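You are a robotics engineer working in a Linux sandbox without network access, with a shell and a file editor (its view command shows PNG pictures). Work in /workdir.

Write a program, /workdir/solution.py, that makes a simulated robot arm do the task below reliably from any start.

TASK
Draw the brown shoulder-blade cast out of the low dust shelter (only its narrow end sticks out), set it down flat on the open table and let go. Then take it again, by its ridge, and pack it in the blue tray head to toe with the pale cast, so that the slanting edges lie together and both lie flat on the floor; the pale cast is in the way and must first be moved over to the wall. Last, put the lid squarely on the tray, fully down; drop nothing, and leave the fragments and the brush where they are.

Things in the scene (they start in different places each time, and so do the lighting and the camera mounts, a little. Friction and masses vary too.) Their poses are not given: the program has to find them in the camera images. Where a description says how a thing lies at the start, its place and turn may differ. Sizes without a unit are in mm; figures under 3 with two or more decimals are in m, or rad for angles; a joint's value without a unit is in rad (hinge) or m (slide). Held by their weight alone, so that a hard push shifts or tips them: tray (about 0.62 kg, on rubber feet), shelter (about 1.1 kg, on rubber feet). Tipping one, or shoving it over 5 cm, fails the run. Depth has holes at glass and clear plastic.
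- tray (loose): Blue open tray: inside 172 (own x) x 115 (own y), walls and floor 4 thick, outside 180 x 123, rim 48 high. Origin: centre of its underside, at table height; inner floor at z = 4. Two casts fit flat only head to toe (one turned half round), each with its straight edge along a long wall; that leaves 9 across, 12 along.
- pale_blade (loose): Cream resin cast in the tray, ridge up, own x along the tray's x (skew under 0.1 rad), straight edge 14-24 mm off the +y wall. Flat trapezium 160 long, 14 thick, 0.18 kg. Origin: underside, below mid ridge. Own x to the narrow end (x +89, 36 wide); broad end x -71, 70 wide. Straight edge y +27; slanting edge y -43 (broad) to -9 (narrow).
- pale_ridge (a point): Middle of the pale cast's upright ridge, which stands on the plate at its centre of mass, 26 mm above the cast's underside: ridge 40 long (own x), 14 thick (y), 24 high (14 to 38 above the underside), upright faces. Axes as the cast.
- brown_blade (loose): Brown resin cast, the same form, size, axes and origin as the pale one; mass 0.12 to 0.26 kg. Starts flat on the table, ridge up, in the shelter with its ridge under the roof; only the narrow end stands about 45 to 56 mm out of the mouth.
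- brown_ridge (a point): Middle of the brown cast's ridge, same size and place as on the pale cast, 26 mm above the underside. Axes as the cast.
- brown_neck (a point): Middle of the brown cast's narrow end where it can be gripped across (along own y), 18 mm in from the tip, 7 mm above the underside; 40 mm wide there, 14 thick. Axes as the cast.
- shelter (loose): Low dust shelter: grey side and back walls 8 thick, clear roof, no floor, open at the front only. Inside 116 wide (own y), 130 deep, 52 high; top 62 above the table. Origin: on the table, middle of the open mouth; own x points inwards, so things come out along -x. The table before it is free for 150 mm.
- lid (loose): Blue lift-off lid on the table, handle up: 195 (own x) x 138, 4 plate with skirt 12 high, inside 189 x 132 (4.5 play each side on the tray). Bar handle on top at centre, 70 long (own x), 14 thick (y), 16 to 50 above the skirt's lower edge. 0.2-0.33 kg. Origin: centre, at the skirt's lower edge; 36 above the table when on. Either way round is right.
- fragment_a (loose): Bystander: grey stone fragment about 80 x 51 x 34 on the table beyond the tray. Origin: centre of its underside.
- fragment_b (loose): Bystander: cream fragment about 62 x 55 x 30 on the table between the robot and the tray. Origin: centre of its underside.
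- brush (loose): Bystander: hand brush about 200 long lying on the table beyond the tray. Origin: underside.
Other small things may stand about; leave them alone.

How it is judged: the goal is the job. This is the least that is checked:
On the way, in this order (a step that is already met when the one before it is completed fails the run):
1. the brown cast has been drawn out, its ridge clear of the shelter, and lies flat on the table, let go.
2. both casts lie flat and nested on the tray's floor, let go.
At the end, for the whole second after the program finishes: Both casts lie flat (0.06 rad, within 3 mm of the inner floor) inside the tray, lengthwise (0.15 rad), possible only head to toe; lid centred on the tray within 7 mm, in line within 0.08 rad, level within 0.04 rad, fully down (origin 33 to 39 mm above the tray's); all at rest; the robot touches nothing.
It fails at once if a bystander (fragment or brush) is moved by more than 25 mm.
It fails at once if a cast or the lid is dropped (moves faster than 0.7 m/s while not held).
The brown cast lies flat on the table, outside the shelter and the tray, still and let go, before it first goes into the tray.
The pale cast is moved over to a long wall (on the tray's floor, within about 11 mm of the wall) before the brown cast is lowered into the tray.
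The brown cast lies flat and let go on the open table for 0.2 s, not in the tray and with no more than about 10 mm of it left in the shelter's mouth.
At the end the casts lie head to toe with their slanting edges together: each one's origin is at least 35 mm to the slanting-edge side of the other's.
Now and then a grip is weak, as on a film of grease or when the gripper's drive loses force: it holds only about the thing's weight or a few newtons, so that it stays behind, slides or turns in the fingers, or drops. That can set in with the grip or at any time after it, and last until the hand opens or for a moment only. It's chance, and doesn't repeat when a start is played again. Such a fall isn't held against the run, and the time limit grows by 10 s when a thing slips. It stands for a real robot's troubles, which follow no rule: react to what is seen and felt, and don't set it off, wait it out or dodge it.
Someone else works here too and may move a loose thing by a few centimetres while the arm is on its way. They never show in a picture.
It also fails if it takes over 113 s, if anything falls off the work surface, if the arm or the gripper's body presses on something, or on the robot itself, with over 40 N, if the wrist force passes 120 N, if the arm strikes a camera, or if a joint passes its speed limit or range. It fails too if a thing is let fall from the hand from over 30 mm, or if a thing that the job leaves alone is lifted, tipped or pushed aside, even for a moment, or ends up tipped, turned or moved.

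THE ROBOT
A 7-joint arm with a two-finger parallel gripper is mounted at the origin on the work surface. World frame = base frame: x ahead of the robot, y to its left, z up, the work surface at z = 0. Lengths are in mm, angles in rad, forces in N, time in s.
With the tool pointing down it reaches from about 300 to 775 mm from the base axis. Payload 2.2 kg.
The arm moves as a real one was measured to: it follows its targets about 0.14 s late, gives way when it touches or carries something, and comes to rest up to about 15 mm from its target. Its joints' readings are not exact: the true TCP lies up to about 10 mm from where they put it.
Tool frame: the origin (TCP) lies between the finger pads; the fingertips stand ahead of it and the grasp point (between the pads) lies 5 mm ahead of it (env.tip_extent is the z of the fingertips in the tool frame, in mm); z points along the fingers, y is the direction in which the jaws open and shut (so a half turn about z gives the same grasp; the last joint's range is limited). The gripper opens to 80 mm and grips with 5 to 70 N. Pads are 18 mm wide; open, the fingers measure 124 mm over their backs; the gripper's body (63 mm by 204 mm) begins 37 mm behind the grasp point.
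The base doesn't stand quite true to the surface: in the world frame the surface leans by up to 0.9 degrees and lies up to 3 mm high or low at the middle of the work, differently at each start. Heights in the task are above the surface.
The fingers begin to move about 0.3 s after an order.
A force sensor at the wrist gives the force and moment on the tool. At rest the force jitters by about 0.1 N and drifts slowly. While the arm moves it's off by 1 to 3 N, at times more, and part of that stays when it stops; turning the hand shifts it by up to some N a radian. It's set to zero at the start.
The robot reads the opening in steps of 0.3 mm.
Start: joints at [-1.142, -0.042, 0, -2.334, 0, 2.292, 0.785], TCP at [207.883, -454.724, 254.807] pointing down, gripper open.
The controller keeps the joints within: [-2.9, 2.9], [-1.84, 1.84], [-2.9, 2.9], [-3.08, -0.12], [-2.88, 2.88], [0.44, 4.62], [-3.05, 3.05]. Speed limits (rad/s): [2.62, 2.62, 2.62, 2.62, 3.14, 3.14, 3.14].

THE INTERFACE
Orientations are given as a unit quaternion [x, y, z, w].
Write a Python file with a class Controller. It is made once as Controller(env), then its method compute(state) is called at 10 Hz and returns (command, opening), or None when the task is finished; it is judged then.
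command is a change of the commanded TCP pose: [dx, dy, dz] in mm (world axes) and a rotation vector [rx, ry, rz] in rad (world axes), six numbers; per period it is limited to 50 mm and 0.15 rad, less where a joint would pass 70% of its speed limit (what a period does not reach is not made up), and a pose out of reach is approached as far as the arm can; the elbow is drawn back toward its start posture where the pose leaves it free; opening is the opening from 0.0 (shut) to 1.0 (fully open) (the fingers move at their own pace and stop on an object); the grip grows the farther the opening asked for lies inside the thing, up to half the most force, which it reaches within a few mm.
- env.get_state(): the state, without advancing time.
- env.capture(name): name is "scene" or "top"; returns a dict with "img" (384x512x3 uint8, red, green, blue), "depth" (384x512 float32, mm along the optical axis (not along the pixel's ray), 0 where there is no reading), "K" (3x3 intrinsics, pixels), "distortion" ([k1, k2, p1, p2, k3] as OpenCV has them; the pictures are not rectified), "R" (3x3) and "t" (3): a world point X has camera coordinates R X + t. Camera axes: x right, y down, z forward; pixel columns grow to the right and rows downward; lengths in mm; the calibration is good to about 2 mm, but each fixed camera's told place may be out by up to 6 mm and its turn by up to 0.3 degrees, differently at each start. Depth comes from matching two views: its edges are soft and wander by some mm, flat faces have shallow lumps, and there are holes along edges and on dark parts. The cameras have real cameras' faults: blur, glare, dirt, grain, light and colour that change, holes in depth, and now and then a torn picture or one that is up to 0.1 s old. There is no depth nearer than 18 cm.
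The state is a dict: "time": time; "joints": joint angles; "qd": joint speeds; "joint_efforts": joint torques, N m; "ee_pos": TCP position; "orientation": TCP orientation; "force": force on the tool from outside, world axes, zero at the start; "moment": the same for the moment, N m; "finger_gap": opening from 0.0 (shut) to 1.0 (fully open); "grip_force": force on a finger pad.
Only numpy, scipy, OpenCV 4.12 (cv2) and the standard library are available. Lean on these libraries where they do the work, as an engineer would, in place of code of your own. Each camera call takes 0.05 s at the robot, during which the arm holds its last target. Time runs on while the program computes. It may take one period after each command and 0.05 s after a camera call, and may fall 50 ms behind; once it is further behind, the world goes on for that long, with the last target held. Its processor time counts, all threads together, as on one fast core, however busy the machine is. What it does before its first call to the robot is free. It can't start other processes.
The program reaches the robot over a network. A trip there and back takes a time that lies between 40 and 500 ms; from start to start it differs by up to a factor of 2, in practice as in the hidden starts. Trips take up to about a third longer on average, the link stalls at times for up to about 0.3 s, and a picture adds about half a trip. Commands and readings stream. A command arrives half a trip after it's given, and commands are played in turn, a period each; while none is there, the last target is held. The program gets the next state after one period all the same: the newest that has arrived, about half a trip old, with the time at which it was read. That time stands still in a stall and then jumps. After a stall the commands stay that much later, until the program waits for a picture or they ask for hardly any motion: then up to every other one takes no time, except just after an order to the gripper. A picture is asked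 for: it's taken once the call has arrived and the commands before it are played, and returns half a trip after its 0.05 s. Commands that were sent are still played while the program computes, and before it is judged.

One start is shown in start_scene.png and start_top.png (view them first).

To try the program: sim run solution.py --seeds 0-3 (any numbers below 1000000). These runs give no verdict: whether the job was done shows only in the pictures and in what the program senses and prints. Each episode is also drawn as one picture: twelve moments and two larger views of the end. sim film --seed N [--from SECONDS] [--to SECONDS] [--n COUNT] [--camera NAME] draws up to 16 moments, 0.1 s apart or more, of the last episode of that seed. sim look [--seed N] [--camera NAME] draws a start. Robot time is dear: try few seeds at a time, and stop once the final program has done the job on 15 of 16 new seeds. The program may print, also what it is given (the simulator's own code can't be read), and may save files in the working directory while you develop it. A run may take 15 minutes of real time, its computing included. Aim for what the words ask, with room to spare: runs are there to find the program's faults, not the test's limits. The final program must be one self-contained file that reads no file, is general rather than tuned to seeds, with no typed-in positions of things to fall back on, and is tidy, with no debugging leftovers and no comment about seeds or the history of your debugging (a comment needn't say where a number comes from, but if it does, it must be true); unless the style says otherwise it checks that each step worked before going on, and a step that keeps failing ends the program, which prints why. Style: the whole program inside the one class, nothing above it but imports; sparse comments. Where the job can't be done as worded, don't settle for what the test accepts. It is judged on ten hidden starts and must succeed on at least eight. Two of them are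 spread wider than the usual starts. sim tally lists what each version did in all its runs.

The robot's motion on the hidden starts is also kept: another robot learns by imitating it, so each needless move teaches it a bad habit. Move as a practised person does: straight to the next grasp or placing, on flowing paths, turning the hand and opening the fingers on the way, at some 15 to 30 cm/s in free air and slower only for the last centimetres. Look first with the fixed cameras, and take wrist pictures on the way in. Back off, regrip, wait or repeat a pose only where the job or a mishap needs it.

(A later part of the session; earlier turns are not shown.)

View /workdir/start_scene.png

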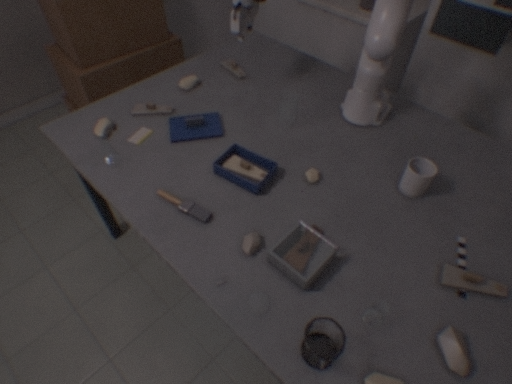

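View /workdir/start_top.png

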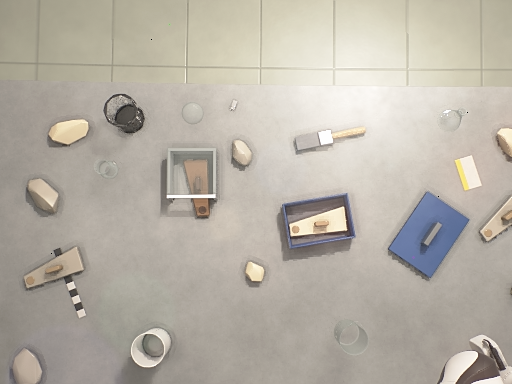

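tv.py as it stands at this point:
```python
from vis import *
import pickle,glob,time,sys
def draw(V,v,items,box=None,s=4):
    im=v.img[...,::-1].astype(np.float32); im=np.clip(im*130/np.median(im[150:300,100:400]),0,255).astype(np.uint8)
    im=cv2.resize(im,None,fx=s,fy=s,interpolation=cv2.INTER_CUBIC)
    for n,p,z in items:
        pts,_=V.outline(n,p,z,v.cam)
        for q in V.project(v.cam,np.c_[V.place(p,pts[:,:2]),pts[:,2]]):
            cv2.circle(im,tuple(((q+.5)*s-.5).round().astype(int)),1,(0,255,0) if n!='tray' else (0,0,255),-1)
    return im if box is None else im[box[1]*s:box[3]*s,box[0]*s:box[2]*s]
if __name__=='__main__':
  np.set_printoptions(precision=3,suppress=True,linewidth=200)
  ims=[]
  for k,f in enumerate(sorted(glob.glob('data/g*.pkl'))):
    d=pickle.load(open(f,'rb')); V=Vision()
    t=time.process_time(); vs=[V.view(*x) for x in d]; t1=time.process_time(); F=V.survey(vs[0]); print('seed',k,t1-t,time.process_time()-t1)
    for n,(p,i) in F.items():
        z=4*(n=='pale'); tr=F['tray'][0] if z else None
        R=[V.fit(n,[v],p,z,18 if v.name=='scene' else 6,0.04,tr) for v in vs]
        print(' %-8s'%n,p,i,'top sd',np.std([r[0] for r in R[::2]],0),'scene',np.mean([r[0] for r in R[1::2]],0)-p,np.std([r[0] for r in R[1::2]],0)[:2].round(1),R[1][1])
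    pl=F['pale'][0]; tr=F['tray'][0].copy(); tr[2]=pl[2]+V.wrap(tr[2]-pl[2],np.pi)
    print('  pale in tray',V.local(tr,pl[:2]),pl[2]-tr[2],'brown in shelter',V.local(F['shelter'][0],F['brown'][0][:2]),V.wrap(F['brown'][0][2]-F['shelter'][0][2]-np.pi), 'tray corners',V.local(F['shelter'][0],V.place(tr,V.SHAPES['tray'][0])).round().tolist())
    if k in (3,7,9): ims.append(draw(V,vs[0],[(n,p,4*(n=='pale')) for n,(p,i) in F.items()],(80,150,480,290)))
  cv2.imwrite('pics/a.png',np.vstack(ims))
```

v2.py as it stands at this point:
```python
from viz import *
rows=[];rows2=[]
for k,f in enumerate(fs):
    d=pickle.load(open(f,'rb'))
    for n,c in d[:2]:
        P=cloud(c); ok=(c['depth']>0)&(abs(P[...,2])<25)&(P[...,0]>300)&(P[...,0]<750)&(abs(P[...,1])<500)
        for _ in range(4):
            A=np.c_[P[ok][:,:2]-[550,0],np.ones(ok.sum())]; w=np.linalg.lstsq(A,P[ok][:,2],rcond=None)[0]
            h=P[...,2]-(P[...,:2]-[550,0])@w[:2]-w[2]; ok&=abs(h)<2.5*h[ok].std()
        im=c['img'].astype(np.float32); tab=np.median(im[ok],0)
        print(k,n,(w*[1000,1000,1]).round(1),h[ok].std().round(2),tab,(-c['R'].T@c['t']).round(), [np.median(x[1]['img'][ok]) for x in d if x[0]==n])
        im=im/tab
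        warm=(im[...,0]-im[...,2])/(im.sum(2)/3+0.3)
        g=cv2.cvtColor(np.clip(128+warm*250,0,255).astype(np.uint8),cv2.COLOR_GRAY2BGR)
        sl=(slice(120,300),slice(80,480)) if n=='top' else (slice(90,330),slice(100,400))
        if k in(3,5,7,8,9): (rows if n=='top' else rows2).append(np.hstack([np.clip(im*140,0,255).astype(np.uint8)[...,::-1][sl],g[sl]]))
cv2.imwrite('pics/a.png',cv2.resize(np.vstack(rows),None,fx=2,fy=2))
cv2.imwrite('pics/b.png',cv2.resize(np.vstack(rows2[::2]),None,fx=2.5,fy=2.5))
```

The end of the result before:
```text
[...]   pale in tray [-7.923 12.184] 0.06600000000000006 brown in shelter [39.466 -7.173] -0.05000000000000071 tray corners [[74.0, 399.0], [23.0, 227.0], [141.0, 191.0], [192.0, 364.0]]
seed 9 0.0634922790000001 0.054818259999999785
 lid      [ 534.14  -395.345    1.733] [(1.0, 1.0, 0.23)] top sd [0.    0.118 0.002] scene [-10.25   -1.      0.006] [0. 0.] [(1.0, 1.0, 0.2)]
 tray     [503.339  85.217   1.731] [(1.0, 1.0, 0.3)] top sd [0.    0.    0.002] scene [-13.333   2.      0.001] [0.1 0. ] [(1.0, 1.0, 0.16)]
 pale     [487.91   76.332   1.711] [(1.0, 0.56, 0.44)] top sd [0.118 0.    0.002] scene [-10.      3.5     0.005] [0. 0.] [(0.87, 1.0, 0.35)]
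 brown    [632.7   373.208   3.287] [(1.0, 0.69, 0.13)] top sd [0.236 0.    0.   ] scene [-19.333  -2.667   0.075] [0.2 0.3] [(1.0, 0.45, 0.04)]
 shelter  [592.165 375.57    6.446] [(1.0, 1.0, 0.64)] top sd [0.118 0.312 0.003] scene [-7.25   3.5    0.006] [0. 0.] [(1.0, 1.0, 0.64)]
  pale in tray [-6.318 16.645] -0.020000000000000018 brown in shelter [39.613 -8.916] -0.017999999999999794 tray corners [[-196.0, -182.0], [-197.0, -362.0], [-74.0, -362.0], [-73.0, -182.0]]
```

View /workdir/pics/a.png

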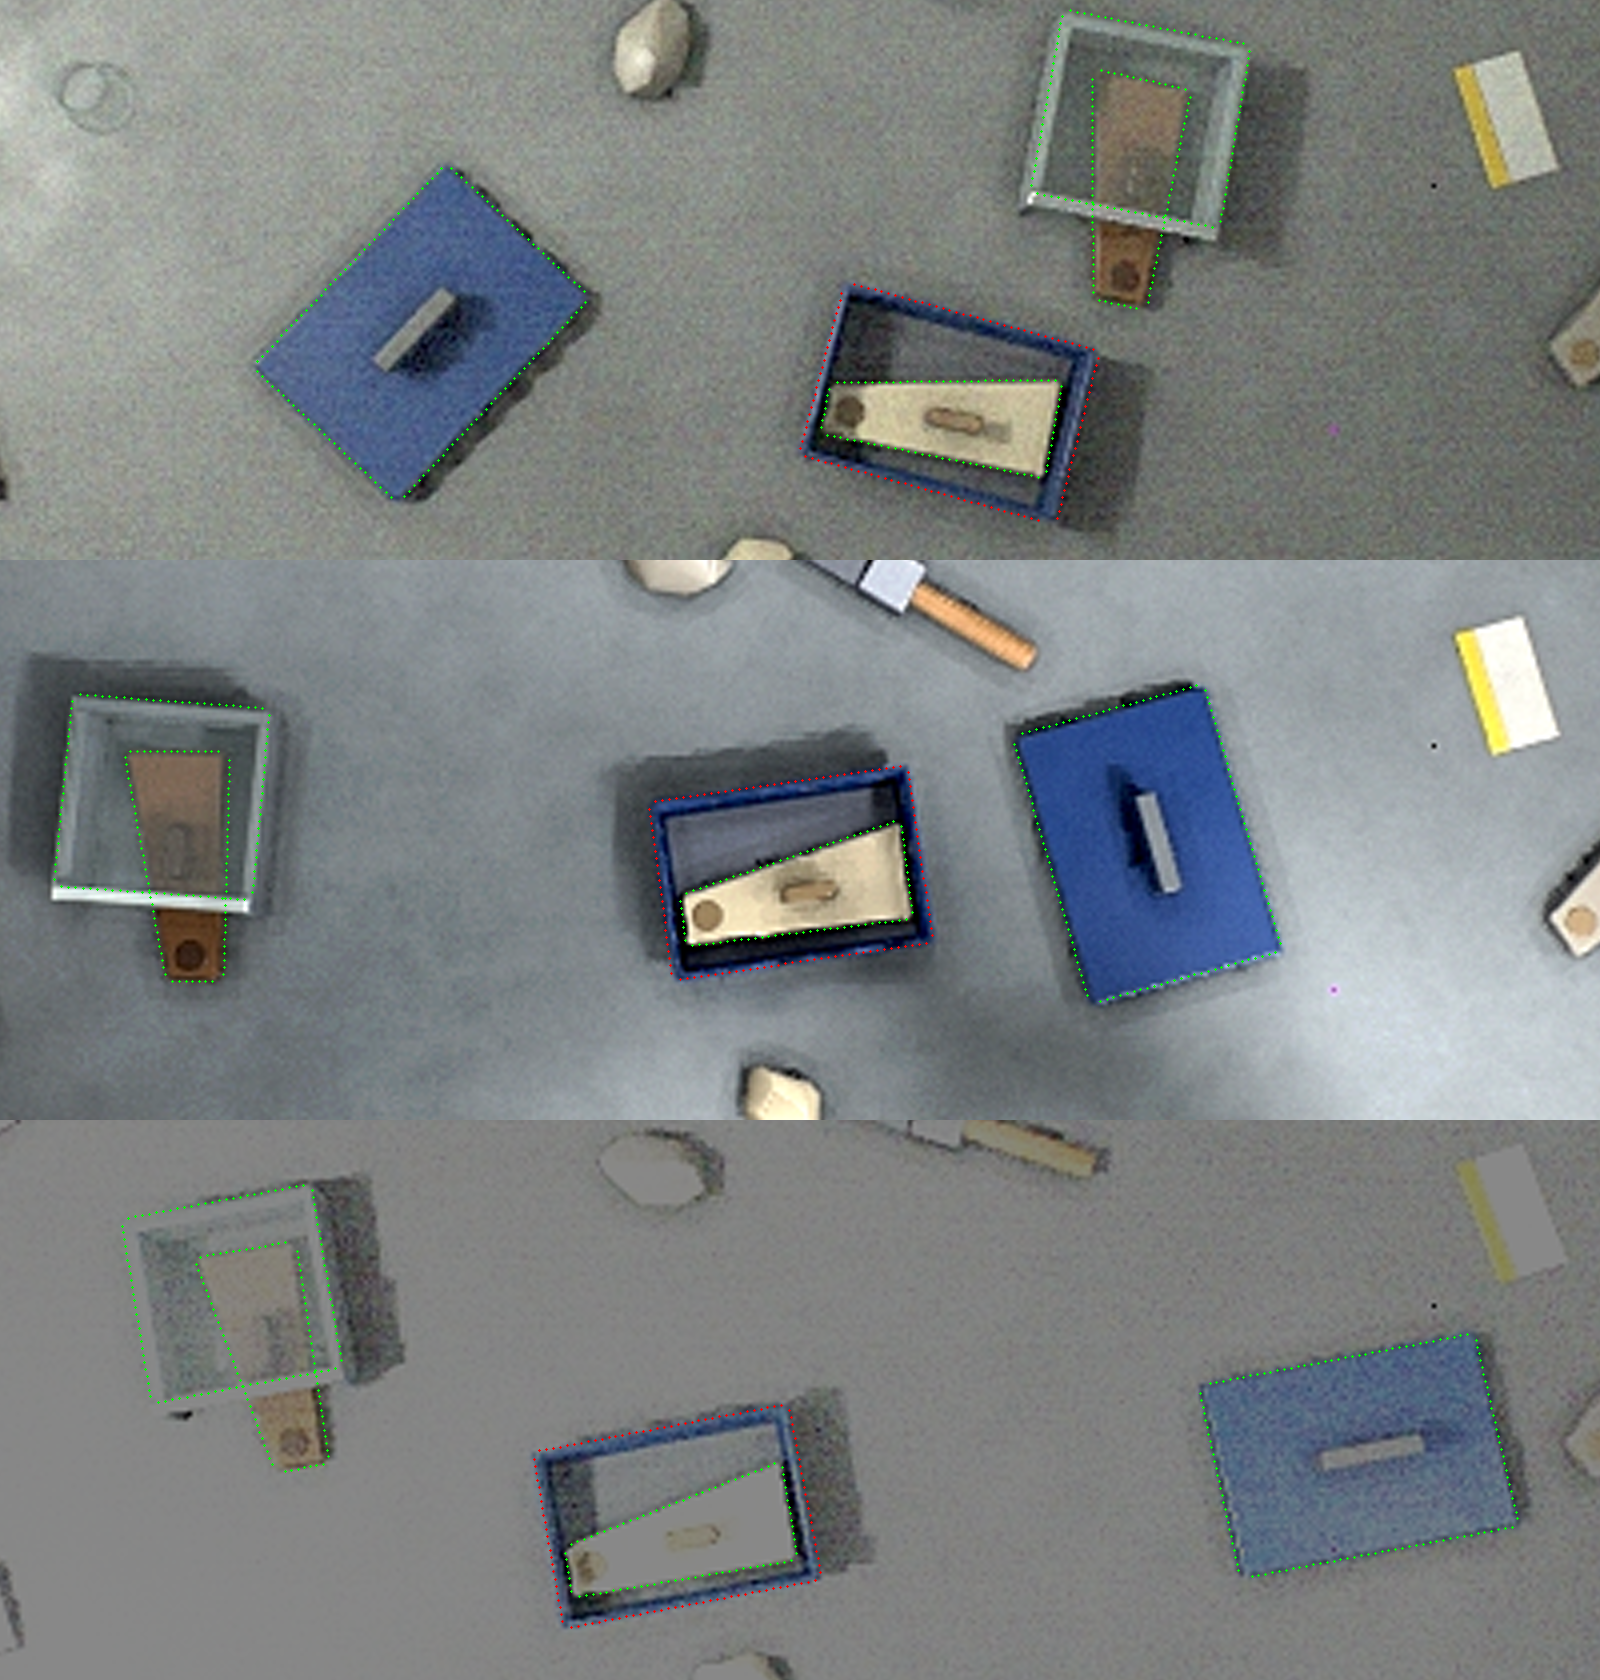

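```bash
cd /workdir; python3 - <<'E'
src=open('vis.py').read()+'''
import pickle
class Controller(Vision):
    def __init__(s,env):
        Vision.__init__(s); s.env=env; s.log=[]; s.shots=[]; s.g=s.run(); s.open=1.
        st=env.get_state(); s.p=st['ee_pos'].copy(); s.R=Rotation.from_quat(st['orientation']); s.tag=''
    def compute(s,st):
        s.st=st; s.log.append((s.tag,st,s.p.copy(),s.R.as_quat(),s.open))
        c=next(s.g,None)
        if c is None: pickle.dump((s.log,s.shots),open('/workdir/data/dyn.pkl','wb')); return None
        return c,s.open
    def go(s,p,R,T,wait=8):
        p0,R0=s.p.copy(),s.R; rv=(R*R0.inv()).as_rotvec(); n=int(T*10)
        for i in range(1,n+1):
            u=i/n; u=u*u*(3-2*u); q=p0+(np.array(p)-p0)*u; Q=Rotation.from_rotvec(rv*u)*R0
            c=np.r_[q-s.p,(Q*s.R.inv()).as_rotvec()]; s.p,s.R=q,Q; yield c
        for i in range(wait): yield np.zeros(6)
    def snap(s):
        for n in('top','scene'): s.shots.append((s.tag,n,s.env.capture(n),s.st))
    def O(s,yaw,tilt=0): return Rotation.from_euler('ZYX',[yaw,-tilt,np.pi])
    def run(s):
        s.snap(); F=s.survey(s.view('top',s.shots[0][2])); b=F['brown'][0]; pl=F['pale'][0]; l=F['lid'][0]
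        s.tag='neck'; yield from s.go([*s.place(b,[71,7]),85],s.O(b[2]-np.pi,.3),2.5); s.snap()
        s.tag='table'; q=s.place(b,[170,7]); yield from s.go([*q,35],s.O(b[2]-np.pi,.3),1.2)
        f0=s.st['force'][2]; s.tag='touch'
        while s.st['force'][2]-f0<4: s.p=s.p+[0,0,-1]; yield np.array([0,0,-1.,0,0,0])
        for i in range(8): yield np.zeros(6)
        s.snap()
        s.tag='up'; yield from s.go([*q,100],s.O(b[2]-np.pi,.3),1,0)
        s.open=.4
        s.tag='pale'; yield from s.go([*pl[:2],80],s.O(pl[2]),2.5); s.snap()
        s.tag='small'
        for d in ([3,0,0],[0,3,0],[0,0,3],[-6,0,0],[0,-6,0],[0,0,-6]): yield from s.go(s.p+d,s.R,.3,7)
        s.tag='lid'; yield from s.go([*l[:2],90],s.O(l[2]),2); s.snap()
        s.tag='h0'; s.open=.6; yield from s.go([480,0,500],s.O(0,.7),3,0); yield from s.go([560,0,850],s.O(0,np.pi/2),3); s.snap()
        s.tag='h1'; yield from s.go(s.p,s.R*Rotation.from_rotvec([0,0,np.pi/2]),2); s.snap()
'''
open('dyn.py','w').write(src)
E
sim run dyn.py --seeds 0; cat > ad.py <<'E'
import pickle,numpy as np,cv2
from scipy.spatial.transform import Rotation as Ro
np.set_printoptions(precision=1,suppress=True,linewidth=200)
log,shots=pickle.load(open('data/dyn.pkl','rb'))
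for i,(tag,st,p,q,o) in enumerate(log):
    if tag[0]!='h' or i%5==0: print(tag,'%.2f'%st['time'],p,st['ee_pos']-p,(Ro.from_quat(st['orientation'])*Ro.from_quat(q).inv()).as_rotvec()*1000,st['force'],'%.1f'%(st['finger_gap']*80))
ims=[c['img'][...,::-1] for t,n,c,st in shots[2:10]]
ims=[np.clip(i*(120/np.median(i[150:300])),0,255).astype(np.uint8) for i in ims]
cv2.imwrite('pics/a.png',np.vstack([cv2.resize(np.hstack([ims[i][100:340,60:460],ims[i+1][40:280,60:460]]),None,fx=2,fy=2) for i in (0,2,4,6)]))
cv2.imwrite('pics/b.png',np.hstack([cv2.resize(shots[i][2]['img'][60:300,140:420,::-1],None,fx=3.5,fy=3.5,interpolation=cv2.INTER_CUBIC) for i in (10,12)]))
for i in(10,12): c=shots[i][2];print(c['R']@shots[i][3]['ee_pos']+c['t'])
E
python3 ad.py
```

View /workdir/pics/a.png

View /workdir/pics/b.png

```text
seed 0: ran (37.0 s)
  peaks (forces smoothed over 0.04 s; joint_speed as a share of its limit): {'wrist_N': 6.52, 'joint_speed': 0.3}
seed 0 drawn, picture: /workdir/pics/film_11_0.png
1 run
Traceback (most recent call last):
  File "/workdir/ad.py", line 6, in <module>
    if tag[0]!='h' or i%5==0: print(tag,'%.2f'%st['time'],p,st['ee_pos']-p,(Ro.from_quat(st['orientation'])*Ro.from_quat(q).inv()).as_rotvec()*1000,st['force'],'%.1f'%(st['finger_gap']*80))
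       ~~~^^^
IndexError: string index out of range
```

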